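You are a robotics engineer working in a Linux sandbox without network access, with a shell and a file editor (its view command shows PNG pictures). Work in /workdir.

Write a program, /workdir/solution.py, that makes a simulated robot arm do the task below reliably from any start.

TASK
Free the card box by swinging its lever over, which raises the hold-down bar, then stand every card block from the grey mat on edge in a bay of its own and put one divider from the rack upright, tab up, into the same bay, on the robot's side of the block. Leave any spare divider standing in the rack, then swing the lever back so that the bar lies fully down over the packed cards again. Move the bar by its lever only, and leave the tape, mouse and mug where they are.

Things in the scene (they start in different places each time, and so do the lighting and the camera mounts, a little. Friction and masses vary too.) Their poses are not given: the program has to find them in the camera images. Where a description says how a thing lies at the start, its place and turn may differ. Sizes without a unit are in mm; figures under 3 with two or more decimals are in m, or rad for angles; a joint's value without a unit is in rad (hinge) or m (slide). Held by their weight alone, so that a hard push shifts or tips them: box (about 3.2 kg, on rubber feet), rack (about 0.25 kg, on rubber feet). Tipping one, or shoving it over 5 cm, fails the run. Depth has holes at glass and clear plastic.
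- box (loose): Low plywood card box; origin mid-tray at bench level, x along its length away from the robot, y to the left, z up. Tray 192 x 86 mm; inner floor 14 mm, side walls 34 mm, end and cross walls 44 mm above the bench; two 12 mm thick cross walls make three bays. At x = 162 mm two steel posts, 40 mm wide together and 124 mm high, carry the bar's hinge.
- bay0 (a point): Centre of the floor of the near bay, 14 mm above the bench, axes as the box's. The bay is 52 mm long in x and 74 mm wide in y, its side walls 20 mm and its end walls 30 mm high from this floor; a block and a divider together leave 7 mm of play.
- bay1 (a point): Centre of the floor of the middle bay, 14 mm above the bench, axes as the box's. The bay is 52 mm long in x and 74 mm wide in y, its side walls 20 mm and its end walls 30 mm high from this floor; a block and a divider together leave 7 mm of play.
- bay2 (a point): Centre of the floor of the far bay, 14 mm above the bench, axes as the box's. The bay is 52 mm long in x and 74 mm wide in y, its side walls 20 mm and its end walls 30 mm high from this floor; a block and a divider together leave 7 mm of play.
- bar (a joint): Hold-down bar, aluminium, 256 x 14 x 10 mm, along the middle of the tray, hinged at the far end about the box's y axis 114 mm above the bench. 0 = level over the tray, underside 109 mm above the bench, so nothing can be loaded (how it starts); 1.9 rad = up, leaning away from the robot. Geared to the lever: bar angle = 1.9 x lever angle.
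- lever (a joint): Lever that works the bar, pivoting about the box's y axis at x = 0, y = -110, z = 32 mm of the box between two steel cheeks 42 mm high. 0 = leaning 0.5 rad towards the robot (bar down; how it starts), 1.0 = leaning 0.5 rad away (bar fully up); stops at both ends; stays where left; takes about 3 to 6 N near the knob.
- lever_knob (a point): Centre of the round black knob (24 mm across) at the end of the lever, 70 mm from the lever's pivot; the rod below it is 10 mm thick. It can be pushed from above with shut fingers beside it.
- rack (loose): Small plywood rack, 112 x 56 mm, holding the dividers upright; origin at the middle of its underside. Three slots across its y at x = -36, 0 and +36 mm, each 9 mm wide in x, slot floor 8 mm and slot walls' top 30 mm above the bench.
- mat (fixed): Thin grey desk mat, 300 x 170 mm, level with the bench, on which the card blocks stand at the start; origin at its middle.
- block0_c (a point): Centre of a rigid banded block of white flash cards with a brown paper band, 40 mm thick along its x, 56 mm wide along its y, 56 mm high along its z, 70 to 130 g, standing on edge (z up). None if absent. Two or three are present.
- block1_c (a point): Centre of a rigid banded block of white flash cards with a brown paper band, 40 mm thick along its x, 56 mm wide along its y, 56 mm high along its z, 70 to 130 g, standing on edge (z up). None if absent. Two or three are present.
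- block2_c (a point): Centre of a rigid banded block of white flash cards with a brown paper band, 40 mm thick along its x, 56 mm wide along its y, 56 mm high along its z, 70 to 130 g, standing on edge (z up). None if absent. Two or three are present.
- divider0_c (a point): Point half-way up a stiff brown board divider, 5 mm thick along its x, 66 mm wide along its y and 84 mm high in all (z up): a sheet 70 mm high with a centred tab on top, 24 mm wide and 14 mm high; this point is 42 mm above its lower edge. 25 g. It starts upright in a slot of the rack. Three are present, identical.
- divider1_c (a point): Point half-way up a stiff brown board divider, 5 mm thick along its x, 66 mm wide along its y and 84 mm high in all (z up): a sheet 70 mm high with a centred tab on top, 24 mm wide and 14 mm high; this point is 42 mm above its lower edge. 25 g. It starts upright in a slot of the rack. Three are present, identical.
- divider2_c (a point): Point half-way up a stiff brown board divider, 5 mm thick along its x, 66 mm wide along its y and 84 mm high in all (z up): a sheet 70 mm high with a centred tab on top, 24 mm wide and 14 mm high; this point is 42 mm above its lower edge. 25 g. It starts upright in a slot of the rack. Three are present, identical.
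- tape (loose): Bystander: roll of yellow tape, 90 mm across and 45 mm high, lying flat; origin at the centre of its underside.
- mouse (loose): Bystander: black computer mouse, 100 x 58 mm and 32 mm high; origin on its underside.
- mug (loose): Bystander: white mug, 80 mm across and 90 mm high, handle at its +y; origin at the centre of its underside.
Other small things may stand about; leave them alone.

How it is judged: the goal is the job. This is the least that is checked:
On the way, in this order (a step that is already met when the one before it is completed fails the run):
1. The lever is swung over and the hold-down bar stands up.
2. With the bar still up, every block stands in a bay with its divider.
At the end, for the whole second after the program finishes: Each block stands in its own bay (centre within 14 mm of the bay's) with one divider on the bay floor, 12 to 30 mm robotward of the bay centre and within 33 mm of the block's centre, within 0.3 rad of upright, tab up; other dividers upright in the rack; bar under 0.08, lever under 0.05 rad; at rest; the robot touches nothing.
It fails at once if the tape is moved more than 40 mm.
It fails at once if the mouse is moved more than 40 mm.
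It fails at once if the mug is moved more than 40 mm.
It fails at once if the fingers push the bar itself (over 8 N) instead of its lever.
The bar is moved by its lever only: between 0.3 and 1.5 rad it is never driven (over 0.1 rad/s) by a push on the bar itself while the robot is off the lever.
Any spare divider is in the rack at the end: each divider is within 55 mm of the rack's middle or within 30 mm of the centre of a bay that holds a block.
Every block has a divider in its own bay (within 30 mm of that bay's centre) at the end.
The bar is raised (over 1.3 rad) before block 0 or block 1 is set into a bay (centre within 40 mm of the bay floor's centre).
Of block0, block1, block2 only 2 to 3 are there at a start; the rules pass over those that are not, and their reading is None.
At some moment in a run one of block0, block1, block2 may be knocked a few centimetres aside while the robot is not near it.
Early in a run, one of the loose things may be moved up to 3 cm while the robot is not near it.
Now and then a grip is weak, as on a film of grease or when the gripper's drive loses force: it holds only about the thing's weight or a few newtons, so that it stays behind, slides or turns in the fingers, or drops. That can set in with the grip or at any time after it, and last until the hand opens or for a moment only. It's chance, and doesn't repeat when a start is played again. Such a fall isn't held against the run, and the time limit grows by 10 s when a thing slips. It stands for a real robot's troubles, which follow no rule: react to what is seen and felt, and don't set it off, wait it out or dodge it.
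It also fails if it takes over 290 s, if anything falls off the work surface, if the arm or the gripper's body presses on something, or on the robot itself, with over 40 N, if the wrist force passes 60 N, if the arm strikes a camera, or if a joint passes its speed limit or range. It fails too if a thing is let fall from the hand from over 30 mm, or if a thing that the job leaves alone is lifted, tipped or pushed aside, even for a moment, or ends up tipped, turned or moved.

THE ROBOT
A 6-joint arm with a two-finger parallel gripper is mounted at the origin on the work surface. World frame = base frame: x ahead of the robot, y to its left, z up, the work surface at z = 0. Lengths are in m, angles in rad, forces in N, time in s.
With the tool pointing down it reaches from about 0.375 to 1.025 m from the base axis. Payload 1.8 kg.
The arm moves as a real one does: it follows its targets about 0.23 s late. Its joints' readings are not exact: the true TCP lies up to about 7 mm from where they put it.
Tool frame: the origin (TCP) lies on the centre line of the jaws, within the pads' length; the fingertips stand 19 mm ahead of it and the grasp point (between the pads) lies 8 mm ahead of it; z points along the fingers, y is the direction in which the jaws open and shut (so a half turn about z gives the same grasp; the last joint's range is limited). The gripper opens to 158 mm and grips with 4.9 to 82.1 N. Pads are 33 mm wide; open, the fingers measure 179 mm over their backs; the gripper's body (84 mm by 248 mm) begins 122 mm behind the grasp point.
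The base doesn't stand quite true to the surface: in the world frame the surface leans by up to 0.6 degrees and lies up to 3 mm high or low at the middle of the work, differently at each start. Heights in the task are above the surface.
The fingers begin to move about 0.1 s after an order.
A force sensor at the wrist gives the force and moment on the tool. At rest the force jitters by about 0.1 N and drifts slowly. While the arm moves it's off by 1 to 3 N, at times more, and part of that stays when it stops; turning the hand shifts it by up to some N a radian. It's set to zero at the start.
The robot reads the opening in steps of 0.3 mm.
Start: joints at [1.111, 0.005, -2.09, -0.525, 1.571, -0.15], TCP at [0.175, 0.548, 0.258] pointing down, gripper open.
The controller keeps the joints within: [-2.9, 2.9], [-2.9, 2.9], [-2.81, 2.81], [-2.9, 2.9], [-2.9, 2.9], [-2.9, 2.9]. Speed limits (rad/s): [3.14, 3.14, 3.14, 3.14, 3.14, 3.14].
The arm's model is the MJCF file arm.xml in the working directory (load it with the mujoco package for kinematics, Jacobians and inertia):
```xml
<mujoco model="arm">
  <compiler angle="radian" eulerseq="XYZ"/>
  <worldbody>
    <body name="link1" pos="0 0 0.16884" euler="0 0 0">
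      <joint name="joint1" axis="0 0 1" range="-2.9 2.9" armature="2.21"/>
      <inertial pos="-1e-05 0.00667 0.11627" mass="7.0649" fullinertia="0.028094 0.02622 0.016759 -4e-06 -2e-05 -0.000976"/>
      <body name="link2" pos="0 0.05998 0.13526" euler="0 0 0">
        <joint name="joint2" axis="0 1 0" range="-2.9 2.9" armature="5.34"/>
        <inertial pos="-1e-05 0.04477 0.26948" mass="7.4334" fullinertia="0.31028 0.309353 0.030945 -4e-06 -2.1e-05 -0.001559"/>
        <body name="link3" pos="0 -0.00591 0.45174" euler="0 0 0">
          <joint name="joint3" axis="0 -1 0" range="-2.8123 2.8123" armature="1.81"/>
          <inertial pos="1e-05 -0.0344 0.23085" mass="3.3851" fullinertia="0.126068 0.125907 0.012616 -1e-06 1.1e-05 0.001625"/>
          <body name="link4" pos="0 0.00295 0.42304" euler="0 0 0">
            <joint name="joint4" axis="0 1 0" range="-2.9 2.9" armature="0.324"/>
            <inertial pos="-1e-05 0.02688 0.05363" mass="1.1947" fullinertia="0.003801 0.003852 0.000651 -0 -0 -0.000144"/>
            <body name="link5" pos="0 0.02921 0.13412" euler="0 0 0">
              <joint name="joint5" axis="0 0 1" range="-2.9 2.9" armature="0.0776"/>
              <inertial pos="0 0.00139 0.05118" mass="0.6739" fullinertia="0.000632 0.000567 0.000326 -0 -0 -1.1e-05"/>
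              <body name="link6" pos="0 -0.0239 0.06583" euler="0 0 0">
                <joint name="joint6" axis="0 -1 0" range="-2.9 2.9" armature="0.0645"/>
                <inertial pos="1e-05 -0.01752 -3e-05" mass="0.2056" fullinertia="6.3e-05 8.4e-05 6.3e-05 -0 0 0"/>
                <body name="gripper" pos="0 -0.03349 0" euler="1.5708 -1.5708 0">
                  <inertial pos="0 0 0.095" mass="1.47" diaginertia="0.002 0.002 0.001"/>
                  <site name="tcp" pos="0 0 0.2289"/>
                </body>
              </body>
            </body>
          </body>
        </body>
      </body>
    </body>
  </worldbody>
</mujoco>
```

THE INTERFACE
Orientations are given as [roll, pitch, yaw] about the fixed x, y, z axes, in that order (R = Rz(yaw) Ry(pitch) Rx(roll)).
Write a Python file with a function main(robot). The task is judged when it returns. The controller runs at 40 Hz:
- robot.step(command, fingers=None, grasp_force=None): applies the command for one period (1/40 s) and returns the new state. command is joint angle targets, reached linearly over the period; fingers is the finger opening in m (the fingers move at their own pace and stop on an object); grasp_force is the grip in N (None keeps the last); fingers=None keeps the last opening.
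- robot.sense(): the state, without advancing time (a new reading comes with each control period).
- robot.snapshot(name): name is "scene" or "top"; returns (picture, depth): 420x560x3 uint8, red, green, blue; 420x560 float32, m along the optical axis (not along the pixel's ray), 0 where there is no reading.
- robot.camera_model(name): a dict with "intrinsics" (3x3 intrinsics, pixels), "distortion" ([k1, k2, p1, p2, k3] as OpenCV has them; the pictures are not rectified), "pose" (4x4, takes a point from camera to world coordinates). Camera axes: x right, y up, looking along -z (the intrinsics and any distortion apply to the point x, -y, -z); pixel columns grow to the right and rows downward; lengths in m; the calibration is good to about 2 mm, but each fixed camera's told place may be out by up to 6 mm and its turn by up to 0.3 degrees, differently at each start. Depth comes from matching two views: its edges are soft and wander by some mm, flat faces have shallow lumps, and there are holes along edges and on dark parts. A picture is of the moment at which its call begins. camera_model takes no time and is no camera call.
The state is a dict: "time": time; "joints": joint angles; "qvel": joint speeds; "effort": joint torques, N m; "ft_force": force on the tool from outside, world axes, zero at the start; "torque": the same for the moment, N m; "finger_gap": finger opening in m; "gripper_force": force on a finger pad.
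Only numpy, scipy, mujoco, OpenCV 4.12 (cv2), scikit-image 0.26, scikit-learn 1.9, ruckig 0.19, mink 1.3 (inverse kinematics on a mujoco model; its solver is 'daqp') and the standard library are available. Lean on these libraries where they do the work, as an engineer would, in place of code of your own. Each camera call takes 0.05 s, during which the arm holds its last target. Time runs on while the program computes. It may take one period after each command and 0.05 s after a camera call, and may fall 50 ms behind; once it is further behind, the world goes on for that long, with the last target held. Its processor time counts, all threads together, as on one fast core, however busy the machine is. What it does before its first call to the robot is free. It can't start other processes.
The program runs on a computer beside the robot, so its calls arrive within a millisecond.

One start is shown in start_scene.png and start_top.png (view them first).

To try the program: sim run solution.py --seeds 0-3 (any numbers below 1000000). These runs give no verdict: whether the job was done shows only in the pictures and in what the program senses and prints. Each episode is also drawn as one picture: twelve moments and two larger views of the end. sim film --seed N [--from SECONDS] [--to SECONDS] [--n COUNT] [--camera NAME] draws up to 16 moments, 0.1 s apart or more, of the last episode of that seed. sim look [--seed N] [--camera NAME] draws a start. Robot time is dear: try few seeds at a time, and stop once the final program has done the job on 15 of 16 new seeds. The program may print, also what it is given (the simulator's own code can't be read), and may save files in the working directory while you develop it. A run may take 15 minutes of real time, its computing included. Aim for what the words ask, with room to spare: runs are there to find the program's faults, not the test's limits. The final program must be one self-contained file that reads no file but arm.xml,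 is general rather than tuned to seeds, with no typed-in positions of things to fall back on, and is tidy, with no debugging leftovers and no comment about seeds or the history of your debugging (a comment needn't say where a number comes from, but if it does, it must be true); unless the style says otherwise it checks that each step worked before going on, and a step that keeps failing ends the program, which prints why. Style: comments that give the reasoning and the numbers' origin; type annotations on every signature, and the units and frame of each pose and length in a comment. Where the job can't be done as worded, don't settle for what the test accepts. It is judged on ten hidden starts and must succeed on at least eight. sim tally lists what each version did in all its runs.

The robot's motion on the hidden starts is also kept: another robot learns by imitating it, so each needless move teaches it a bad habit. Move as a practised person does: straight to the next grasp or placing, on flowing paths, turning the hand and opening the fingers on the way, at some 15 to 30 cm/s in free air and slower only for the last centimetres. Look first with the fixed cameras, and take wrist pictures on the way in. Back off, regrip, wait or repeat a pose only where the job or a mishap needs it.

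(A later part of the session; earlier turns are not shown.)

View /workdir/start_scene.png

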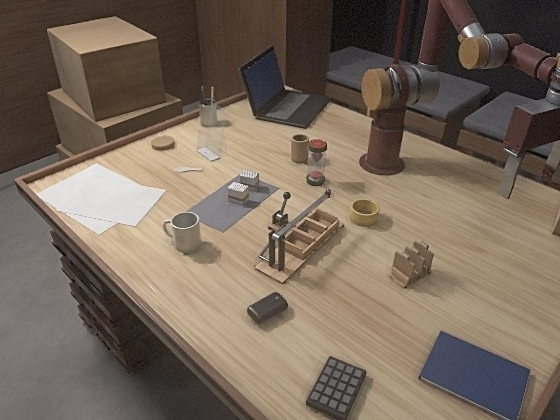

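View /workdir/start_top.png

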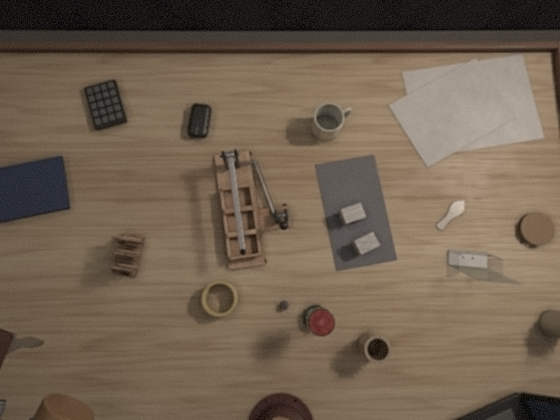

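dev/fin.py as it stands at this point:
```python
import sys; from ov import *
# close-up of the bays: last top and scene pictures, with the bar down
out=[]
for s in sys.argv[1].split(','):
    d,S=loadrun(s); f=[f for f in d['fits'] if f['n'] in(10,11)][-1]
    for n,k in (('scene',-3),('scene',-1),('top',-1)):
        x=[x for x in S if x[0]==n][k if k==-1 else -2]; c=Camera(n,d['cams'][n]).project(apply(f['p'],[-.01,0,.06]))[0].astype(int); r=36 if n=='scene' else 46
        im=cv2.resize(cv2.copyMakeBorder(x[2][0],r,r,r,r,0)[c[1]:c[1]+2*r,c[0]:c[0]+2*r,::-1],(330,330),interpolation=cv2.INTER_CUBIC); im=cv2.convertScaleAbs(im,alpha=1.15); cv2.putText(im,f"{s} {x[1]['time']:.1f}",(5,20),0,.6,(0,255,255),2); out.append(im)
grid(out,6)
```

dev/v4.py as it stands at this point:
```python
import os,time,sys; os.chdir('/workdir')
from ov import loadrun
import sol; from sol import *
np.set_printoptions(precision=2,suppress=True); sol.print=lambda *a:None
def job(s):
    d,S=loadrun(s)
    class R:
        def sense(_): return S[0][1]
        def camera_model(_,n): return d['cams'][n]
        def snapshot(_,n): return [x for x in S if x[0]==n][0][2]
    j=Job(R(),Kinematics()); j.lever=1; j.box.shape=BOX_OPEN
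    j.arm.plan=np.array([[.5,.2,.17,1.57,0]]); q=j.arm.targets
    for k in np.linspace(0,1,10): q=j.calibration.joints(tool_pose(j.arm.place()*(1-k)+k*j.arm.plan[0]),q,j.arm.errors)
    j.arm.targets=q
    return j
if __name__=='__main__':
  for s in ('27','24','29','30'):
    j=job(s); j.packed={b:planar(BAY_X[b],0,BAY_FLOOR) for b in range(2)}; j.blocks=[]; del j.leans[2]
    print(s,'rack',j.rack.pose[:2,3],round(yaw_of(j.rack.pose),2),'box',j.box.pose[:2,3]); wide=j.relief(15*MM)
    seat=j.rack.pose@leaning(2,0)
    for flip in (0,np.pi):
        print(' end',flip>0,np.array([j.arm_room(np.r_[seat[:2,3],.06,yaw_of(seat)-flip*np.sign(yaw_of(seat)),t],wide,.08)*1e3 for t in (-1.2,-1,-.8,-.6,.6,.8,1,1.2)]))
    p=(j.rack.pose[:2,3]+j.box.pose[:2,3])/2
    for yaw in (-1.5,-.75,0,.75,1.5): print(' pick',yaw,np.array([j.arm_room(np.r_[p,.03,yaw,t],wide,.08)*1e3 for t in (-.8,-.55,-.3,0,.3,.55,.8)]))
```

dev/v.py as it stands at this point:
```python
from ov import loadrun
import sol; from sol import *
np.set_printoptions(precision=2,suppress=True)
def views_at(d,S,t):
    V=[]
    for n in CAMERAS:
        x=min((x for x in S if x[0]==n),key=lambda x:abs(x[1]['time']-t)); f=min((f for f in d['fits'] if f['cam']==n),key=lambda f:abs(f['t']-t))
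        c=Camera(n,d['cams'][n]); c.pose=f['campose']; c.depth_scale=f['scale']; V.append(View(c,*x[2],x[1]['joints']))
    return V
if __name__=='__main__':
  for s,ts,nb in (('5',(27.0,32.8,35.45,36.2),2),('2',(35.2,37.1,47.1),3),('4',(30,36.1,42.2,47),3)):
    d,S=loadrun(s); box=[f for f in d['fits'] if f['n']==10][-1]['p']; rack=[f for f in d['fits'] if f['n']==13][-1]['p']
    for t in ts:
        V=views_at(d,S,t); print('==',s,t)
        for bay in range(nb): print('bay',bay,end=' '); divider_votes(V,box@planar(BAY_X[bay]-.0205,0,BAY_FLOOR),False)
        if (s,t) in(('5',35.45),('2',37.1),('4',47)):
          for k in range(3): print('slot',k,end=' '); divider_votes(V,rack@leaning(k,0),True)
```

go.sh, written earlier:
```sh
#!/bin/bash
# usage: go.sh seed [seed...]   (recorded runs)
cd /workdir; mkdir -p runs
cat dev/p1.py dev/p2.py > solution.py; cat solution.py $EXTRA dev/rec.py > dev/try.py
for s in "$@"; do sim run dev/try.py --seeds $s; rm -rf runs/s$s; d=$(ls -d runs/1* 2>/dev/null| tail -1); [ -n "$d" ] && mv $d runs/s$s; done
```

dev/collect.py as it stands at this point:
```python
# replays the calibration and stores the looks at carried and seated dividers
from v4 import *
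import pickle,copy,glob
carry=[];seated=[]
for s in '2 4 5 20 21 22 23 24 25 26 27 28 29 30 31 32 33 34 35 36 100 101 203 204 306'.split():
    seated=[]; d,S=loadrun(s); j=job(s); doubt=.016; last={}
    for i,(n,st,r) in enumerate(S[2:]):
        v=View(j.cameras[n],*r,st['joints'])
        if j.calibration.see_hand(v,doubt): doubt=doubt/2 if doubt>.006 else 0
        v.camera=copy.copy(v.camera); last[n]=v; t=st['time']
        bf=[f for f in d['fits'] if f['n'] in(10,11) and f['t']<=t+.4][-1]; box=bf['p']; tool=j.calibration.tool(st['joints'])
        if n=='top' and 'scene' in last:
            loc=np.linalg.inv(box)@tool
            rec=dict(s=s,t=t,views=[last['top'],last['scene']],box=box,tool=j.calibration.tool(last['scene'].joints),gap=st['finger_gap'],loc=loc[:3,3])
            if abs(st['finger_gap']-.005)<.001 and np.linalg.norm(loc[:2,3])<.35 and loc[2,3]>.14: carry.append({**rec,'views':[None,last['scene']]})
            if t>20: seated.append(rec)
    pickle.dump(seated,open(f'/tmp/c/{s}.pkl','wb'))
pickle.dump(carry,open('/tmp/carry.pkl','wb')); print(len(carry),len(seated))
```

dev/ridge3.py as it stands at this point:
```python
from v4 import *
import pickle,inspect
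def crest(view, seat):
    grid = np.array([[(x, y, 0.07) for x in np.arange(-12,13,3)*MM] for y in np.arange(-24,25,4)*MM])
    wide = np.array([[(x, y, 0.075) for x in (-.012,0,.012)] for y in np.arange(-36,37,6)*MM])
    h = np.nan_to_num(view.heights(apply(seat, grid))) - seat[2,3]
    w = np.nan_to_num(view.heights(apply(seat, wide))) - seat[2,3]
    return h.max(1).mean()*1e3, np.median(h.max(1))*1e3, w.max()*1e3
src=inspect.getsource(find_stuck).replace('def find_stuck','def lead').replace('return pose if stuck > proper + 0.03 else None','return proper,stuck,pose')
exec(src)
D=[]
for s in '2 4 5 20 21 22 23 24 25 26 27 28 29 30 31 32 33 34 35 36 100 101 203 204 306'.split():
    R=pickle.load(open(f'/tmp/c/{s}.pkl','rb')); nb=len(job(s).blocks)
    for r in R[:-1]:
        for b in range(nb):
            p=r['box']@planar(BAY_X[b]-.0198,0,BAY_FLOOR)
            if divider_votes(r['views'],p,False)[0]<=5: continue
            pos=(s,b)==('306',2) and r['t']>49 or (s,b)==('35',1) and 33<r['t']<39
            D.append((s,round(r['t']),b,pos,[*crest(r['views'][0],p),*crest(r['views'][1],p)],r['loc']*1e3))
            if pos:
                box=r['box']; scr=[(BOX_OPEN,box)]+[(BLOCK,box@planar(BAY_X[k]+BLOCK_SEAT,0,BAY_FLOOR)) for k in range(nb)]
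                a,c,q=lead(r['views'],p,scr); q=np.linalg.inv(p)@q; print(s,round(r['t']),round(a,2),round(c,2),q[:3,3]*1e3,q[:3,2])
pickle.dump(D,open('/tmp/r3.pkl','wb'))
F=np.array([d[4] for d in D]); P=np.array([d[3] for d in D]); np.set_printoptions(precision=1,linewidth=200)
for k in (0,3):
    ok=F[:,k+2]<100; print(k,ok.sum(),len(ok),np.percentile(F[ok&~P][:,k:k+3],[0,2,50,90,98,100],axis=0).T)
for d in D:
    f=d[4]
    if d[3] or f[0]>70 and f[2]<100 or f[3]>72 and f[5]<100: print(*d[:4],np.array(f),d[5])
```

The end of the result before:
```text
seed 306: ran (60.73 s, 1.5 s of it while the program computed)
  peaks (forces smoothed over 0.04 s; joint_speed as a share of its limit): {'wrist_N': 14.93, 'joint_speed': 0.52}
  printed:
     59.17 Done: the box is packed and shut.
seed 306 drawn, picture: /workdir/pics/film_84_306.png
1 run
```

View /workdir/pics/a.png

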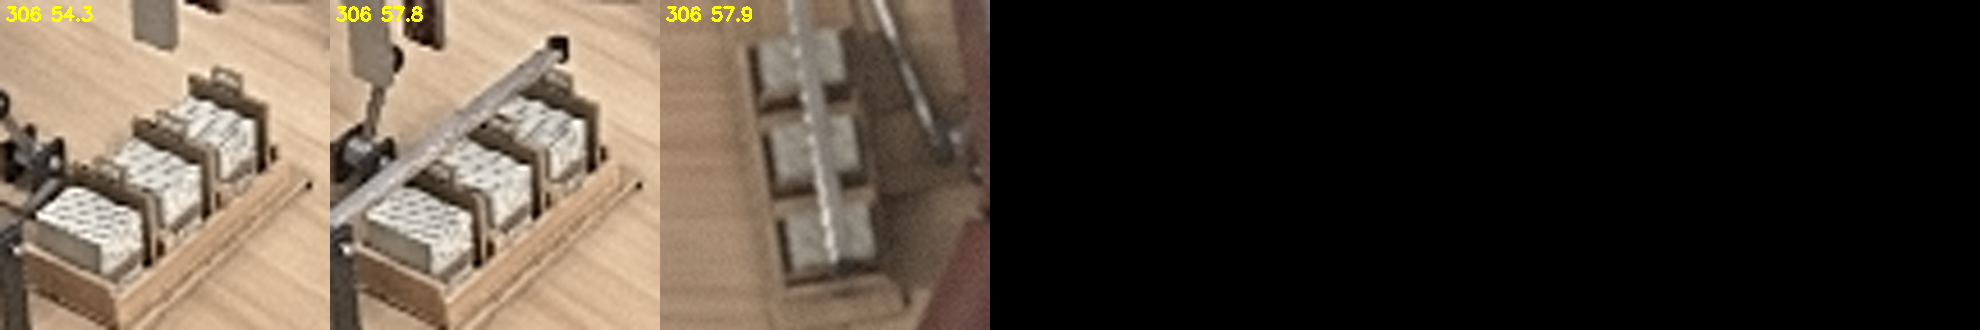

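```bash
cd /workdir; cat > dev/x_silent.py <<'E'

_sd=Job.seat_divider; _done=[]
def _s(s,gently):
    if len(s.waiting())==1 and not _done:
        _done.append(1); bay=s.waiting()[0]; s.check_load=lambda *a:None
        y=[0]
        e,p=(s.box.pose@planar(s.face(bay)-.0025-g,-.012,BAY_FLOOR) for g in (.0045,.0018))
        s.set_off(s.place_for(e),gently); s.arm.run(until=30); s.lower(e,p,BLOCK_HEIGHT); s.let_go(); del s.check_load
        s.divided[bay]=s.on_bay_floor(s.gap_in(bay)); print('INJECT silent askew'); return
    _sd(s,gently)
Job.seat_divider=_s
E
EXTRA=dev/x_silent.py dev/go.sh 205; cat dev/x_drop.py dev/drop.txt; python dev/fin.py 205
```

View /workdir/pics/a.png

```text
seed 205: ran (54.83 s, 0.88 s of it while the program computed)
  peaks (forces smoothed over 0.04 s; joint_speed as a share of its limit): {'wrist_N': 17.17, 'joint_speed': 0.36}
  printed:
     47.48 INJECT silent askew
     53.20 Done: the box is packed and shut.
seed 205 drawn, picture: /workdir/pics/film_85_205.png
1 run

_m2=main
def main(robot):
    plan=eval(open('/workdir/dev/drop.txt').read())  # {grip number: delay}
    class W:
        n=0;t0=None;last=None;gap=0
        def __getattr__(s,k): return getattr(robot,k)
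        def step(s,q,fingers=None,grasp_force=None):
            st=robot.sense()
            if fingers==0 and s.last!=0: s.n+=1; s.t0=st['time']; s.k=0
            s.last=fingers
            if fingers==0 and s.n in plan and st['time']>s.t0+plan[s.n]:
                if s.k==0: s.gap=st['finger_gap']; print('INJECT')
                s.k+=1
                if s.k<6: fingers=s.gap+.002
            return robot.step(q,fingers=fingers,grasp_force=grasp_force)
    _m2(W())
{2:1.9}
```

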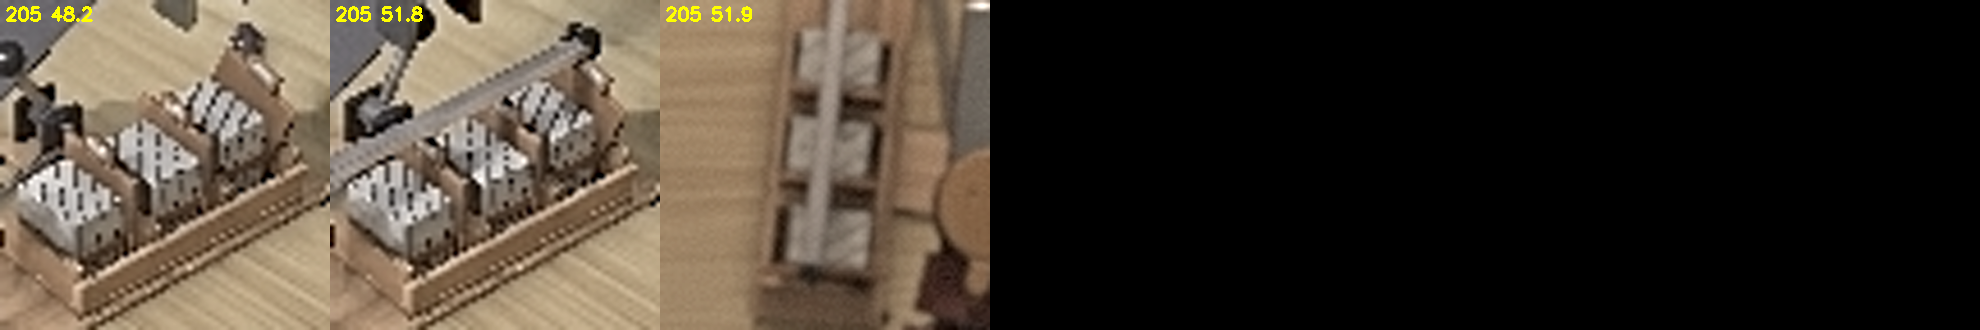

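```bash
cd /workdir; cp solution.py dev/sol.py; cd dev; cat > t205.py <<'E'
from v4 import *
from v import views_at
np.set_printoptions(precision=0,linewidth=220)
for s,ts in (('205',(48.2,49.5)),('306',(55.5,))):
  d,S=loadrun(s); box=[f for f in d['fits'] if f['n'] in (10,11)][-1]['p']; print([round(x[1]['time'],1) for x in S if x[0]=='top'][-4:])
  for t in ts:
    V=views_at(d,S,t); seat=box@planar(BAY_X[0]-.02075,0,BAY_FLOOR)
    around = np.array([[(x, y, 70) for x in range(-30, 22, 3)] for y in range(-48, 49, 4)]) * MM
    h=(np.nan_to_num(V[0].heights(apply(seat, around))) - seat[2, 3])*1e3; print(s,t); print(h.T)
E
python t205.py
```

```text
[47.4, 48.3, 49.7, 51.9]
205 48.2
[[457. 452. 456. -14. -14. 456. -14. -14. 456. -14. 445. 445. 446. -14. -14. -14. -14. -14.  10.  -2.  -3.  -8. -10. -12. -13.]
 [447. 449. 452. -14. -14. -14. -14. -14. 459. 457. 449. 445. -14. -14. -14. -14. -14. -14.   4.  -3.  -3.  -7.  -9. -10. -12.]
 [449. 450. 453. 458. 461. 461. 462. 460. 460. 458. 455. 452. 455. -14. -14. -14. -14.   4.  -2.  -5.  -5.  -7.  -9. -12. -12.]
 [452. 456. 457. 462. 462. 461. 462. 460. 460. 462. 462. 459. 455. -14. -14. -14. -14.  -2.  -4.  -5.  -4.  -9. -12. -12. -11.]
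 [458. 461. 464. 464. 464. 464. 464. 464. 464. 464. 463. 462. 456. 454. -14. -14. -14.  15.  -4.  -5.  -5. -10. -11. -13. -11.]
 [461. 463. 465. 466. 466. 466. 465. 466. 466. 465. 465. 463. 462. 458. -14. -14. -14.  16.  -4.  -4.  -4.  -9. -11. -11. -11.]
 [461. 463. 464. 465. 466. 466. 466. 466. 467. 466. 466. 464. 463. 458. 456. -14. -14.  16.   8.   5.  -4.  -8. -12. -11. -12.]
 [461. 463. 464. 465. 465. 467. 467. 467. 467. 466. 465. 463. 462. 459. 458. -14. -14.  35.  19.  13.   0.  -5. -11. -11. -12.]
 [462. 464. 464. 465. 465. 466. 468. 468. 467. 467. 464. 464. 463. 458. 456. -14. -14.  60.  29.  25.  13.   3.  -8.  -9. -11.]
 [462. 463. 464. 464. 465. 467. 468. 469. 468. 467. 464. 464. 463. 461. 455. -14. -14. -14.  50.  43. -14.  20.  -8.  -9.  -9.]
 [463. 463. 464. 465. 466. 468. 469. 474. 471. 467. 465. 463. 463. 459. 453. -14. -14. -14.  68.  51. -14.  13.  -6.  -8.  -9.]
 [463. 464. 464. 465. 467. 473. 475. 477. 475. 469. 467. 464. 460. 459. 453. 453. -14. -14.  17.  19.  19.   7.  -3.  -8. -10.]
 [462. 464. 465. 467. 470. 473. 477. 478. 477. 469. 466. 464. 462. 459. 454. -14. -14. -14.  12.  14.  14.   4.  -2.  -8.  -8.]
 [462. 464. 465. 468. 473. 475. 478. 480. 479. 469. 466. 463. 461. 459. 454. -14. -14. -14.   6.   6.  13.   4.  -5. -10. -11.]
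 [462. 465. 465. 468. 474. 477. 481. 481. 477. 473. 467. 462. 461. 459. 453. -14. -14. -14.   6.   6.  13.   8.  -5. -10. -10.]
 [462. 465. 465. 469. 471. 479. 481. 481. 476. 472. 466. 463. 461. 458. 450. -14. -14. -14.   7.   7.  14.  10.  -6.  -9. -10.]
 [461. 465. 465. 469. 471. 480. 482. 482. 475. 472. 465. 464. 459. 452. 445. -14. -14. -14.  11.   7.  14.  14.  -6.  -9. -13.]
 [461. 466. 466. 466. 472. 481. 483. 481. 474. 470. 464. 462. 457. 454. 445. -14. -14.  33.   7.   8.  13.  10.  -5. -11. -12.]]
205 49.5
[[ -8.  -5.  -7.  -6.  -5.  -5.  -7.  -6.  -6.  -8.  -8.  -8.  -6.  -4.  -5.  -5.  -6.  -6.  -6.  -5.  -7. -10. -12. -12. -12.]
 [ -5.  -5.  -4.  -4.  -4.  -5.  -6.  -6.  -7.  -8.  -8.  -8.  -6.  -3.  -6.  -5.  -5.  -6.  -6.  -5.  -6.  -8. -13. -13. -15.]
 [ -5.  -5.  -4.  -4.  -6.  -6.  -7.  -7.  -6.  -7.  -7.  -6.  -6.  -6.  -5.  -5.  -5.  -6.  -6.  -6.  -5.  -7. -12. -11. -14.]
 [ -4.  -4.  -4.  -6.  -6.  -6.  -7.  -7.  -6.  -7.  -7.  -8.  -5.  -5.  -5.  -6.  -4.  -6.  -6.  -8.  -8.  -8. -12. -11. -14.]
 [ -4.  -4.  -2.  -2.  -5.  -5.  -5.  -6.  -3.  -5.  -5.  -5.  -5.  -4.  -5.  -5.  -6.  -7.  -7.  -8.  -8. -11. -12. -13. -14.]
 [ -2.   2.   1.  -1.   0.   1.   0.   8.   3.   0.  -1.  -2.   0.   2.  -3.  -3.  -2.  -2.  -7.  -8.  -8. -10. -13. -14. -14.]
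 [  4.   9.   9.  10.   5.  17.  17.  15.  12.   4.   4.   5.  14.  10.   7.   2.  -2.  -2.  11.  10.  -5.  -9. -12. -13. -13.]
 [  8.  14.  15.  16.  15.  17.  17.  17.  17.  13.  18.  18.  18.  19.  17.   9.  19.  18.  20.  20.   5.  -6. -12. -13. -12.]
 [  8.  18.  18.  16.  16.  18.  20.  20.  21.  23.  22.  20.  24.  25.  25.  40.  43.  42.  29.  27.  11.   4. -10. -15. -14.]
 [ 13.  17.  23.  21.  21.  20.  20.  22.  35.  32.  30.  30.  33.  36.  45.  60. -14. -14.  45.  36.  30.  13.  -9. -13. -13.]
 [ 17.  23.  35.  36.  32.  37.  37.  56.  54.  46.  44.  45.  45.  60.  63.  59.  59. -14.  47.  40.  33.  15.  -9. -11. -12.]
 [ 22.  29.  36.  40.  49.  59.  65.  71.  70.  62.  62.  57.  70.  69.  64.  62.  60. -14.  25.  28.  28.  11.   4. -10. -11.]
 [ 19.  28.  41.  46.  55.  57.  66.  71.  71.  72.  69.  69.  71.  69.  62.  55.  40.  24.  10.  14.  15.   8.  -2.  -8. -11.]
 [  5.  21.  39.  48.  55.  56.  59.  66.  70.  64.  64.  64.  63.  61.  54.  50.  30.  14.   8.  10.  15.   6.  -3.  -7. -10.]
 [  3.  17.  21.  49.  54.  56.  58.  60.  59.  61.  61.  59.  57.  55.  51.  49.  28.  14.   6.   9.  14.  14.  -4.  -9. -10.]
 [  1.  15.  21.  45.  50.  57.  58.  58.  58.  58.  59.  57.  56.  54.  52.  49.  42.  10.   5.   7.  14.  13.  -3.  -6.  -9.]
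 [  1.  15.  22.  47.  52.  57.  57.  58.  58.  59.  57.  57.  54.  55.  54.  49.  36.   9.   5.   8.  14.  13.  -3.  -8. -11.]
 [  2.  10.  24.  46.  53.  55.  57.  58.  59.  59.  56.  57.  55.  55.  55.  45.  31.   8.   5.   9.  13.  12.  -1. -10. -12.]]
[53.3, 54.4, 55.7, 57.9]
306 55.5
[[405. 407. 407. 407. 407. 409. 406. 404. -14. -14. -14.  21.  -3.  -6.  -6.  -9.  -7.  -7.  -8.  -6.  -6.  -6.  -7.  -6.  -5.]
 [404. 404. 405. 405. 407. 408. 405. 401. -14. -14. -14.   9.  -3.  -5.  -6.  -7.  -8.  -6.  -6.  -6.  -8.  -7.  -9.  -9.  -8.]
 [403. 403. 405. 405. 405. 406. 405. 397. -14. -14. -14.   3.  -4.  -5.  -7.  -6.  -5.  -5.  -5.  -8.  -9.  -9.  -9.  -9.  -7.]
 [401. 401. 402. 404. 405. 404. 400. 397. -14. -14.   4.   3.  -4.  -5.  -5.  -5.  -4.  -3.  -3.  -7.  -7.  -5.  -5.  -7.  -6.]
 [400. 401. 401. 403. 403. 402. 393. -14. -14. -14.  11.   2.  -0.   4.   2.  -2.  -2.  -0.   4.  -2.  -4.  -3.   0.  -4.  -4.]
 [395. 399. 400. 402. 402. 398. 393. -14. -14.  42.  15.  12.   7.  10.  13.  15.  10.  10.  11.  11.   6.   7.   7.   9.   4.]
 [395. 398. 398. 399. 398. 393. -14. -14.  55.  19.  18.  17.  17.  16.  18.  17.  19.  14.  15.  15.  15.  15.  17.  15.  10.]
 [392. 393. 397. 397. 389. -14. -14. -14.  40.  21.  20.  18.  23.  23.  19.  19.  21.  21.  20.  18.  18.  20.  18.  18.   9.]
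 [392. 391. 393. 393. 390. -14. -14. -14.  32.  22.  28.  22.  26.  26.  23.  22.  22.  22.  22.  20.  20.  23.  19.  17.   9.]
 [390. 389. 391. 393. 390. -14. -14.  52.  32.  33.  49.  47.  58.  48.  48.  31.  35.  38.  39.  28.  35.  35.  27.  20.  13.]
 [389. 388. 389. -14. -14. -14.  62.  43.  46.  50.  56.  59. -14.  66.  66.  68.  51.  53.  55.  55.  43.  38.  28.  13.  13.]
 [385. 387. -14. -14. -14. -14.  42.  43.  51.  54.  56.  60.  62.  63.  69.  69.  64.  56.  57.  57.  48.  28.  18.  11.   9.]
 [381. 381. -14. -14. -14.  27.  30.  35.  47.  55.  55.  56.  57.  62.  65.  66.  57.  58.  58.  55.  45.  20.  14.  11.   9.]
 [381. -14. -14. -14. -14.  22.  16.  27.  49.  52.  55.  55.  55.  57.  58.  56.  56.  57.  57.  55.  46.  16.   9.   9.   5.]
 [384. 377. -14. -14. -14.  28.  18.  23.  48.  52.  55.  55.  55.  54.  54.  56.  56.  56.  57.  54.  30.  17.   7.   8.   7.]
 [386. 379. 377. -14. 125.  59.  20.  20.  44.  51.  54.  53.  54.  54.  54.  57.  57.  57.  56.  54.  46.  17.   8.   7.   7.]
 [388. 385. 374. 374. -14. 126.  28.  27.  41.  55.  55.  53.  54.  53.  54.  53.  54.  54.  56.  54.  50.  10.   9.  10.   9.]
 [392. 388. 380. 374. -14. 126.  34.  20.  39.  53.  55.  54.  54.  55.  54.  54.  55.  55.  56.  53.  53.  11.   9.  10.  10.]]
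```

```bash
cd /workdir/dev; sed -e "s/for s in '2 4 5.*306'.split()/for s in sys.argv[1:]/" -e "s#/tmp/carry.pkl#/tmp/carry2.pkl#" collect.py > collect2.py; cp -r ../runs/s306 ../runs/s306b; python collect2.py 205 306b; cat > st2.py <<'E'
from v4 import *
import pickle,time
def leads(views,seat,screens):
    wall_y, wall_z = BAY_WIDTH / 2, SIDE_WALL_TOP - BAY_FLOOR
    def best(placings,leans):
        out=[]
        for pl,lean in itertools.product(placings,leans):
            st=seat @ swung((0, lean, 0), .03) @ pl
            es=[Edges(v,DIVIDER_TOP,st,screens) for v in views]; out.append(mean_support(es,fit(es,st,{0: 3 * MM, 1: 4 * MM, 3: 0.05}, 5)))
        return max(out)
    rolled=[rigid((side * roll, 0, 0), (0, side * (wall_y - wall_z / np.tan(roll)), 0)) @ planar(0, side * .033, 0) for side in (1,-1) for roll in (.33,.45,.6)]
    a=best([np.eye(4)],(0,-.08,-.16)); return a,best(rolled,(0,-.15))-a
def votes(views,seat):
    sheet = np.array([(0, y, z) for y in range(-28, 29, 8) for z in (35, 47, 58, 66)]+ [(0, y, 79) for y in (-7, 0, 7)]) * MM
    turns = [rigid((0, lean, 0)) @ swung((roll, 0, 0), 40 * MM) for lean in (-.08,0) for roll in (0, -0.3, 0.3, -0.6, 0.6)]
    shifts = np.array([(0, y, z) for z in (3, 11, 19) for y in range(-36, 37, 6)]) * MM
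    local = np.array([apply(turn, sheet) for turn in turns])[:, None] + shifts[:, None]
    exposed = local[..., 2] > (BLOCK_HEIGHT + 6 * MM); v=0
    for view in views:
        behind = np.nan_to_num(view.behind(apply(seat, local).reshape(-1, len(sheet), 3)).reshape(exposed.shape),nan=-1)
        v = v+ (np.maximum(1 - (behind / (18 * MM)) ** 2, 0) * exposed - 0.7 * (behind > 30 * MM)).sum(2)
    p=v[[0,5]][:,5:8].max(); return p, v.max()-p
def crest(view,seat):
    around = np.array([[(x, y, 70) for x in range(-21, 22, 3)] for y in range(-40, 41, 4)]) * MM
    h = np.nan_to_num(view.heights(apply(seat, around))) - seat[2, 3]
    return (h[4:-4, 3:-3].max(1).mean()*1e3 if h.max()<.1 else 0),
D=[]
for s in '2 4 5 20 21 22 23 24 25 26 27 28 29 30 31 32 33 34 35 36 100 101 203 204 306 306b 205'.split():
    R=pickle.load(open(f'/tmp/c/{s}.pkl','rb')); nb=len(job(s).blocks)
    for r in R[:-1]:
        box=r['box']; scr=[(BOX_OPEN,box)]+[(BLOCK,box@planar(BAY_X[k]+BLOCK_SEAT,0,BAY_FLOOR)) for k in range(nb)]
        here={b:box@planar(BAY_X[b]-.02075,0,BAY_FLOOR) for b in range(nb)}
        here={b:p for b,p in here.items() if divider_votes(r['views'],p,False)[0]>5 or s=='205' and r['t']>48}
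        for b,p in here.items():
            if abs(r['loc'][1])<.025: continue
            pos=(s,b)==('306',2) and r['t']>49 or (s,b)==('35',1) and 33<r['t']<39 or (s,b)==('205',0) and r['t']>47
            sc=scr+[(DIVIDER,q) for k,q in here.items() if k!=b]; V=r['views']
            D.append((s,round(r['t']),b,pos,[*(100*np.array([*leads(V[1:],p,sc),*leads(V,p,sc)])),*votes(V[1:],p),*votes(V,p),*crest(V[0],p),*crest(V[1],p)],r['loc']*1e3))
pickle.dump(D,open('/tmp/r3.pkl','wb'))
F=np.array([d[4] for d in D]); P=np.array([d[3] for d in D]); np.set_printoptions(precision=1,linewidth=200)
print((~P).sum()); print(np.percentile(F[~P],[0,2,50,90,98,100],axis=0))
for d in D:
    if d[3] or d[4][1]>3: print(*d[:4],np.array(d[4]),d[5])
E
python st2.py
```

```text
5 20
239
[[  0.  -20.8  34.9 -21.3   0.    0.    1.4   0.    0.    0. ]
 [ 45.8 -19.4  44.3 -15.5   0.9   0.3   3.4   1.1   0.    0. ]
 [ 55.8  -8.1  54.5  -5.4   6.2   2.1  11.6   4.   65.6  69.4]
 [ 61.6  -1.7  60.8  -1.    8.3   3.4  15.6   5.8  67.8  72.3]
 [ 67.5   1.7  66.    0.1   9.3   4.3  17.    6.5  68.4  73.6]
 [ 72.9   8.8  72.9   7.    9.8   5.6  18.1   8.3  69.6  74.6]]
5 36 0 False [32.6  8.8 34.9  7.   1.1  5.6  1.7  5.   0.  68.3] [-42.6 -34.1 164.6]
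28 46 2 False [49.2  3.  55.4 -4.8  7.7  2.3 16.2  4.5 68.1 71.6] [  36.4 -231.2  166.8]
35 35 1 True [52.1  8.5 46.5  4.4  5.6  5.1 13.4  9.3 75.1  0. ] [-149.1 -286.4  194.2]
35 36 1 True [52.1  8.5 47.3  4.5  5.6  5.1 14.2 11.5 75.4  0. ] [-149.6 -287.5  193.2]
35 36 1 True [49.9 19.  46.3  9.2  9.7  6.8 18.7 13.3 74.5 76.8] [-149.7 -288.4  192. ]
35 37 1 True [49.5 21.7 47.7 10.8  8.2  5.5 17.  12.2 75.4 75.9] [ -65.1 -106.6  174.6]
36 43 2 False [50.1  3.  52.9 -1.4  8.   0.7 16.2  2.5 66.4 71.1] [ -86.8 -264.1   87.3]
306 50 2 True [53.1  7.  50.   0.6  4.3  4.4 10.3  5.7 74.8 75.5] [-143.1 -255.8  164.2]
306 52 2 True [52.6  9.5 48.7  3.1  8.1  4.4 12.5  7.8 76.4 77. ] [-204.  -336.1   87.2]
306 54 2 True [50.1 12.2 49.2  2.1  6.4  2.9 12.8  6.  77.4 76.5] [ -90.4 -123.3  181.5]
306 58 2 True [49.6 11.  47.6  0.8  6.7  6.8  8.5  9.1 74.9 79.6] [-175.5 -217.3  158.5]
306 59 2 True [49.8 12.6 47.7  1.   8.   4.7 14.3  8.4 74.1 78. ] [-236.2 -302.9   86.9]
306 61 2 True [52.5  9.8 48.2  2.8  5.9  4.1 13.4  8.9 76.  77.8] [-146.6 -126.2  181.4]
306 65 2 True [54.5  7.9 48.7  5.   7.   4.5 10.   7.9  0.  76.9] [-36.8 -31.4 165.6]
205 48 0 True [47.2  3.4 45.7  0.6  7.2  4.2  7.2  5.2  0.  74. ] [-42.8 -41.7 166.2]
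205 50 0 True [47.2  3.4 49.3  1.8  7.2  4.2  7.3  4.9 64.2 74. ] [  31.4 -109.9   97.6]
```

```bash
cd /workdir/dev; cat > st3.py <<'E'
from v4 import *
import pickle,sys
out=[]
for s,t,b,nb in (('205',48.2,0,3),('5',36,0,2),('306',54,2,3),('36',43,2,3)):
    r=min(pickle.load(open(f'/tmp/c/{s}.pkl','rb')),key=lambda r:abs(r['t']-t)); v=r['views'][1]; box=r['box']
    scr=[(BOX_OPEN,box)]+[(BLOCK,box@planar(BAY_X[k]+BLOCK_SEAT,0,BAY_FLOOR)) for k in range(nb)]; seat=box@planar(BAY_X[b]-.02075,0,BAY_FLOOR)
    rolled=[rigid((side * roll, 0, 0), (0, side * (.037 - .02 / np.tan(roll)), 0)) @ planar(0, side * .033, 0) for side in (1,-1) for roll in (.32,.38,.46,.56,.7)]
    col=[]
    for pls,leans in (([],()),([np.eye(4)],(0,-.08,-.16)),(rolled,(.1,0,-.1,-.2,-.3))):
        res=[]
        for pl,lean in itertools.product(pls,leans):
            st=seat @ swung((0, lean, 0), .03) @ pl; e=Edges(v,DIVIDER_TOP,st,scr); p=fit([e],st,{0: 3 * MM, 1: 4 * MM, 3: 0.05}, 5); res.append((mean_support([e],p),e,p))
        R=18;k=480/(2*R); cc=v.camera.project(apply(seat,[0,0,.055]))[0].astype(int)
        im=cv2.resize(v.picture[cc[1]-R:cc[1]+R,cc[0]-R:cc[0]+R,::-1].astype(np.uint8),(480,480),interpolation=cv2.INTER_CUBIC)
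        if res:
            m,e,p=max(res,key=lambda x:x[0]); q=np.linalg.inv(seat)@p; print(s,round(m,2),len(e.points),q[:3,3]*1e3,q[:3,2])
            for px,a in zip(v.camera.project(apply(p,e.points))[0],e.across):
                tt=a[::-1]*(1,-1)*1.0; g=lambda u:tuple(((u-cc+R+.5)*k-.5).round().astype(int)); cv2.line(im,g(px-tt),g(px+tt),(0,255,0),1)
        col.append(im)
    out.append(np.vstack(col))
cv2.imwrite('pics/a.png',np.hstack(out))
E
python st3.py
```

View /workdir/pics/a.png

```text
205 0.47 23 [ 7.   -1.96  0.74] [-0.16  0.05  0.99]
205 0.53 14 [ -1.01 -23.15  13.14] [-0.    0.39  0.92]
5 0.33 23 [-2.05 -4.41 -0.26] [-0.08 -0.04  1.  ]
5 0.5 19 [0.7  2.08 8.25] [ 0.1  -0.3   0.95]
306 0.5 23 [ 6.88 -4.57  0.72] [-0.16 -0.03  0.99]
306 0.62 22 [4.07 4.48 9.22] [-0.   -0.23  0.97]
36 0.5 20 [ 0.9  -0.58  0.  ] [ 0.   -0.01  1.  ]
36 0.52 13 [  4.65 -20.22  13.3 ] [0.   0.31 0.95]
```

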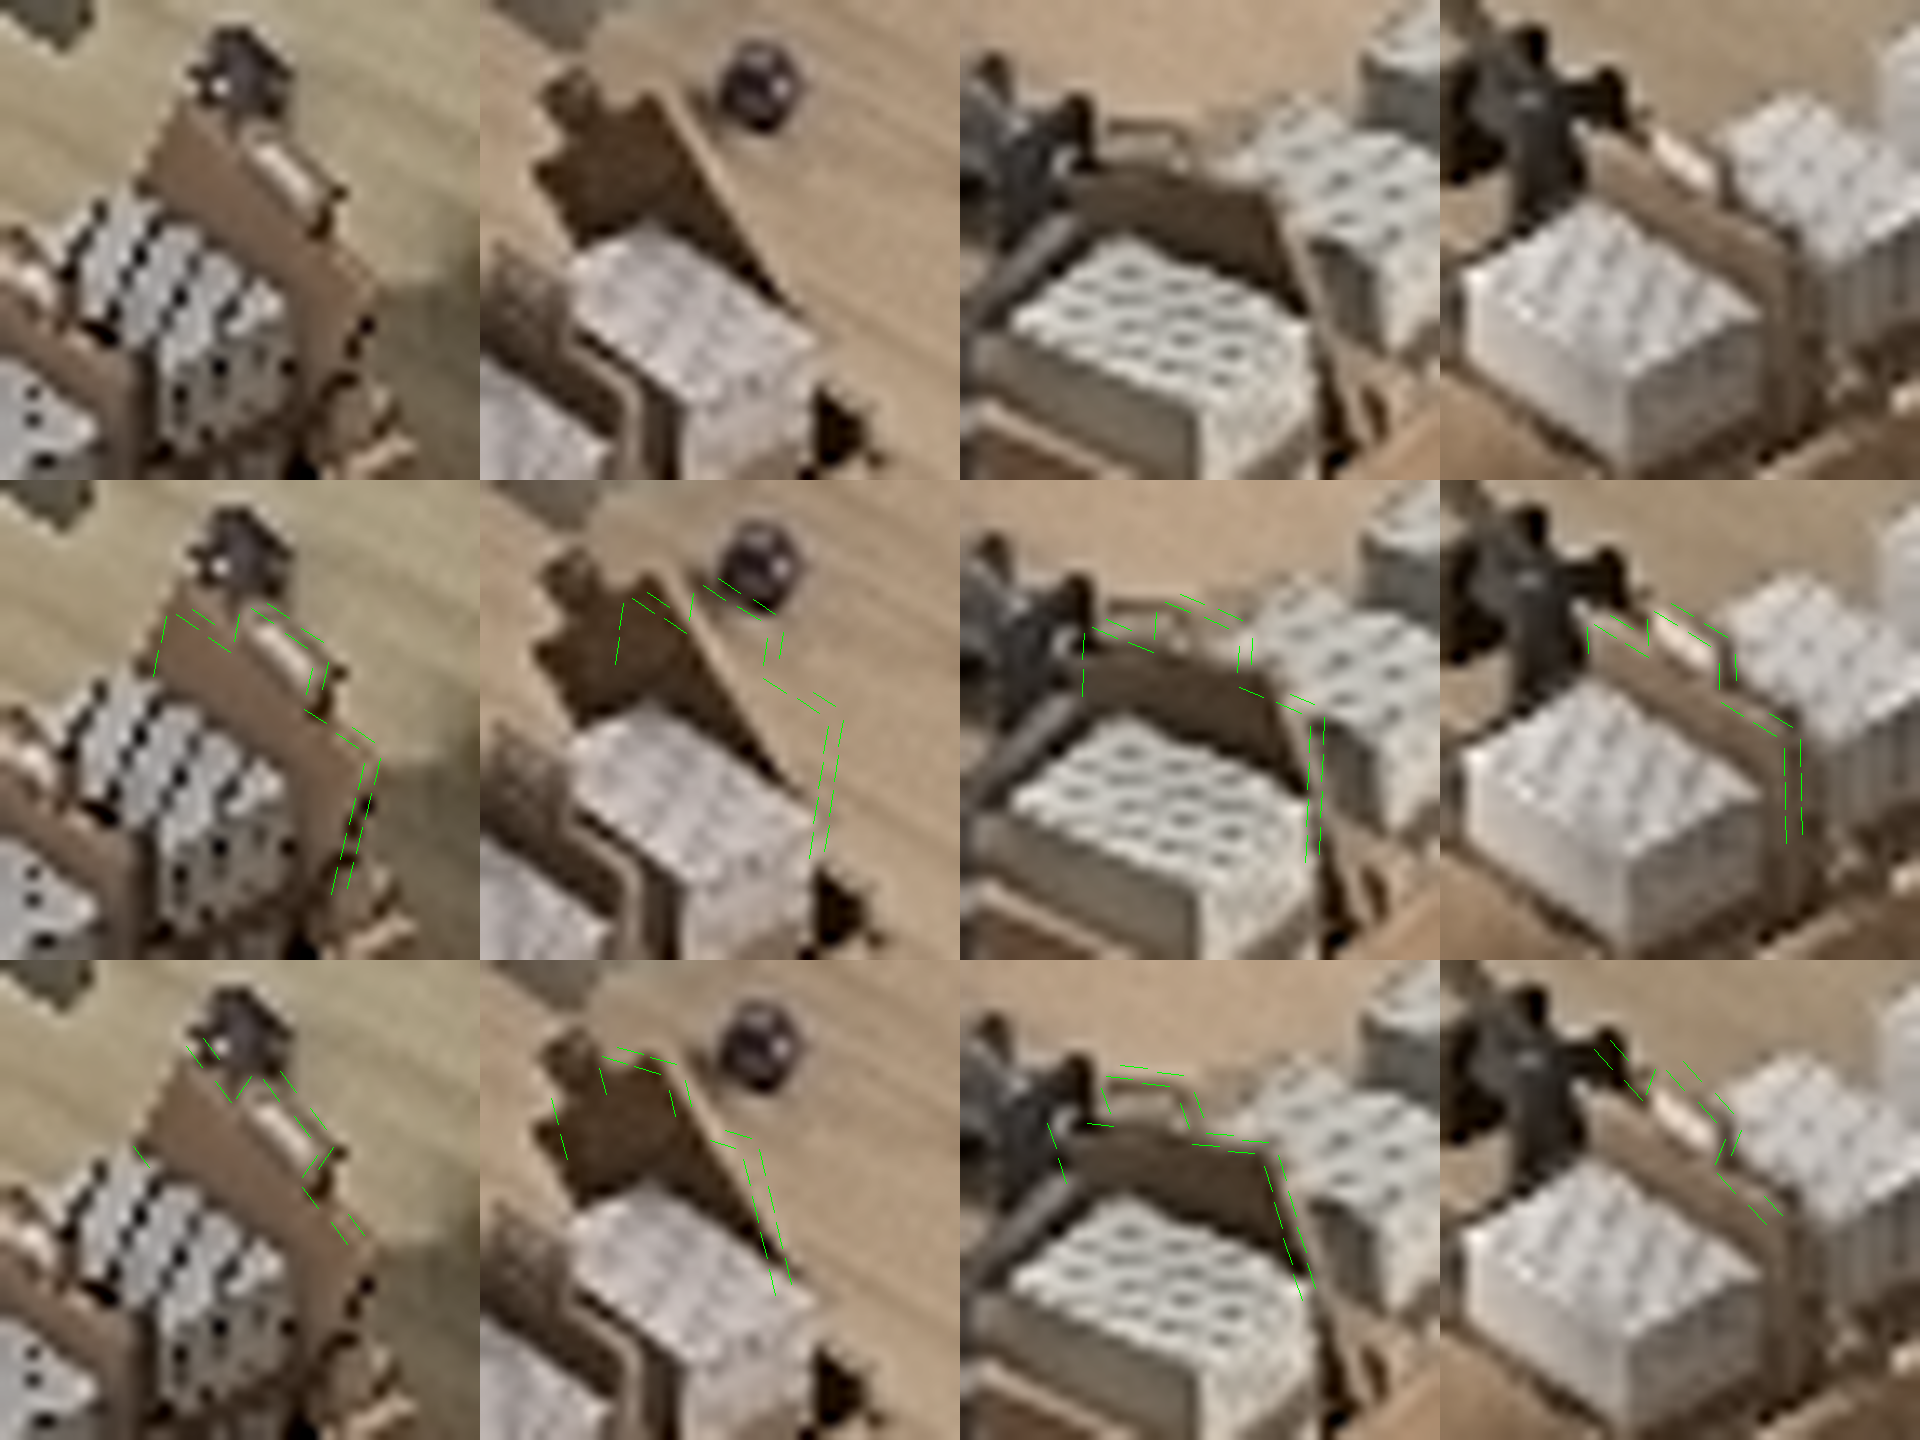

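```bash
cd /workdir/dev; cat > st4.py <<'E'
from v4 import *
import pickle,time
SH={k:Shape([cuboid(-2.5, 2.5, -33, 33, z0, 70), DIVIDER.parts[1]], piece=p * MM) for k,(z0,p) in dict(a=(30,12),b=(30,19),c=(22,15)).items()}
def leads(v,seat,screens,sh,tight):
    def best(starts,spans):
        out=[]
        for st in starts:
            e=Edges(v,sh,seat@st,screens); out.append(mean_support([e],fit([e],seat@st,spans, 5)))
        return max(out)
    rolled=[swung((0,lean,0),.03)@rigid((side * roll, 0, 0), (0, side * (.037 - .02 / np.tan(roll)), 0)) @ planar(0, side * .033, 0) for side in (1,-1) for roll in (.33,.42,.55) for lean in (0,-.15)]
    a=best([swung((0,l,0),.015 if tight else .03) for l in (0.03,-.06,-.15)],{0:2*MM,1:4*MM} if tight else {0: 3 * MM, 1: 4 * MM, 3: 0.05}); return best(rolled,{0: 3 * MM, 1: 4 * MM, 3: 0.05})-a
D=[];T=[]
for s in '2 4 5 20 21 22 23 24 25 26 27 28 29 30 31 32 33 34 35 36 100 101 203 204 306 306b 205'.split():
    R=pickle.load(open(f'/tmp/c/{s}.pkl','rb')); nb=len(job(s).blocks)
    for r in R[:-1]:
        box=r['box']; scr=[(BOX_OPEN,box)]+[(BLOCK,box@planar(BAY_X[k]+BLOCK_SEAT,0,BAY_FLOOR)) for k in range(nb)]
        here={b:box@planar(BAY_X[b]-.02075,0,BAY_FLOOR) for b in range(nb)}
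        here={b:p for b,p in here.items() if divider_votes(r['views'],p,False)[0]>5 or s=='205' and r['t']>48}
        for b,p in here.items():
            if abs(r['loc'][1])<.025: continue
            pos=(s,b)==('306',2) and r['t']>49 or (s,b)==('35',1) and 33<r['t']<39 or (s,b) in(('205',0),('5',0)) and r['t']>35
            sc=scr+[(DIVIDER,q) for k,q in here.items() if k!=b]; V=r['views']; t0=time.process_time()
            D.append((s,round(r['t']),b,pos,[100*leads(V[1],p,sc,sh,t) for sh in SH.values() for t in (0,1)],r['loc']*1e3)); T.append((time.process_time()-t0)/6)
F=np.array([d[4] for d in D]); P=np.array([d[3] for d in D]); np.set_printoptions(precision=1,linewidth=200)
print((~P).sum(),np.mean(T)); print(np.percentile(F[~P],[50,90,98,100],axis=0))
for d in D:
    if d[3] or max(d[4])>3.5: print(*d[:4],np.array(d[4]),d[5])
E
python st4.py
```

```text
238 0.04303643790277774
[[-8.5 -7.  -5.4 -4.4 -5.4 -4.3]
 [-1.8 -1.   0.5  1.4 -0.5  1.1]
 [ 1.4  1.8  2.6  5.1  2.8  4.1]
 [ 4.7  3.8  8.6  8.6 12.  12. ]]
2 41 2 False [-1.4 -1.2  0.8  5.4  0.3  1. ] [ -30.2 -135.8  179.3]
4 38 2 False [-5.9 -4.   1.2  5.6 -1.3 -0.7] [ -14.7 -147.2  178.6]
4 41 2 False [-2.7  0.   1.6  4.8  3.6  3.9] [ -35.2 -126.   144.6]
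4 44 2 False [-5.5 -4.7  3.3  4.2 -2.8 -1.3] [ -62.  -141.8  178.8]
4 47 2 False [-6.8  0.9  2.6  4.9 -1.4  2.7] [-38.8 -39.6 151.9]
5 36 0 True [8.8 8.3 4.7 3.3 1.7 2.2] [-42.6 -34.1 164.6]
28 46 2 False [-1.4 -0.8 -1.   0.1  1.7  4.1] [  36.4 -231.2  166.8]
31 40 2 False [-1.1  3.3  2.4  5.6  3.1  7.1] [ -19.7 -143.1  181.2]
31 44 2 False [-1.1  3.8  1.1  4.1 -1.8  3.5] [ -46.8 -220.2  158.3]
31 50 2 False [-1.1 -0.2 -0.7  1.5  2.3  4.1] [-38.4 -38.8 165.2]
34 52 1 False [-5.4 -0.4 -2.4  5.5  0.9  4.3] [  9.   68.8 157.9]
35 35 1 True [7.6 9.  3.4 5.7 5.8 5.8] [-149.1 -286.4  194.2]
35 36 1 True [7.6 9.  3.4 5.7 5.8 5.8] [-149.6 -287.5  193.2]
35 36 1 True [20.6 19.3 12.8 13.5 10.4 10.2] [-149.7 -288.4  192. ]
35 37 1 True [20.7 24.4 15.5 17.2 15.7 18.3] [ -65.1 -106.6  174.6]
35 46 1 False [ 0.  0.  0.  0. 12. 12.] [ 66.8 147.   87.3]
35 55 1 False [-3.4 -3.4  8.6  8.6  4.7  5.8] [ 67.4 147.3  87.8]
36 43 2 False [ 3.6  2.3  1.7  1.4 -2.5  1.1] [ -86.8 -264.1   87.3]
36 50 2 False [4.7 3.  0.6 1.1 3.6 2.6] [-121.5 -274.2   87.3]
100 39 2 False [-3.1 -0.7  4.1  4.3 -0.5  1.1] [ 32.5 323.1  88.1]
204 49 2 False [-5.4 -1.7  4.   2.5  2.6  0.6] [-66.8 139.  181.6]
306 50 2 True [ 8.  10.   2.   1.8  3.8  3.6] [-143.1 -255.8  164.2]
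306 52 2 True [10.5 11.9  3.6  5.7  3.6  9. ] [-204.  -336.1   87.2]
306 54 2 True [12.4 12.5  8.2 10.7  7.7 11.3] [ -90.4 -123.3  181.5]
306 58 2 True [10.9 12.6  5.2  6.6  5.1  6.5] [-175.5 -217.3  158.5]
306 59 2 True [13.2 14.3  7.1  8.1  5.8 10.3] [-236.2 -302.9   86.9]
306 61 2 True [12.9 15.2 10.1 10.9 10.5 13. ] [-146.6 -126.2  181.4]
306 65 2 True [ 9.3 14.2  8.6  9.1  9.8  9.8] [-36.8 -31.4 165.6]
205 48 0 True [3.8 3.3 9.  9.8 6.2 7.9] [-42.8 -41.7 166.2]
205 50 0 True [3.8 3.3 9.  9.8 6.2 7.9] [  31.4 -109.9   97.6]
```

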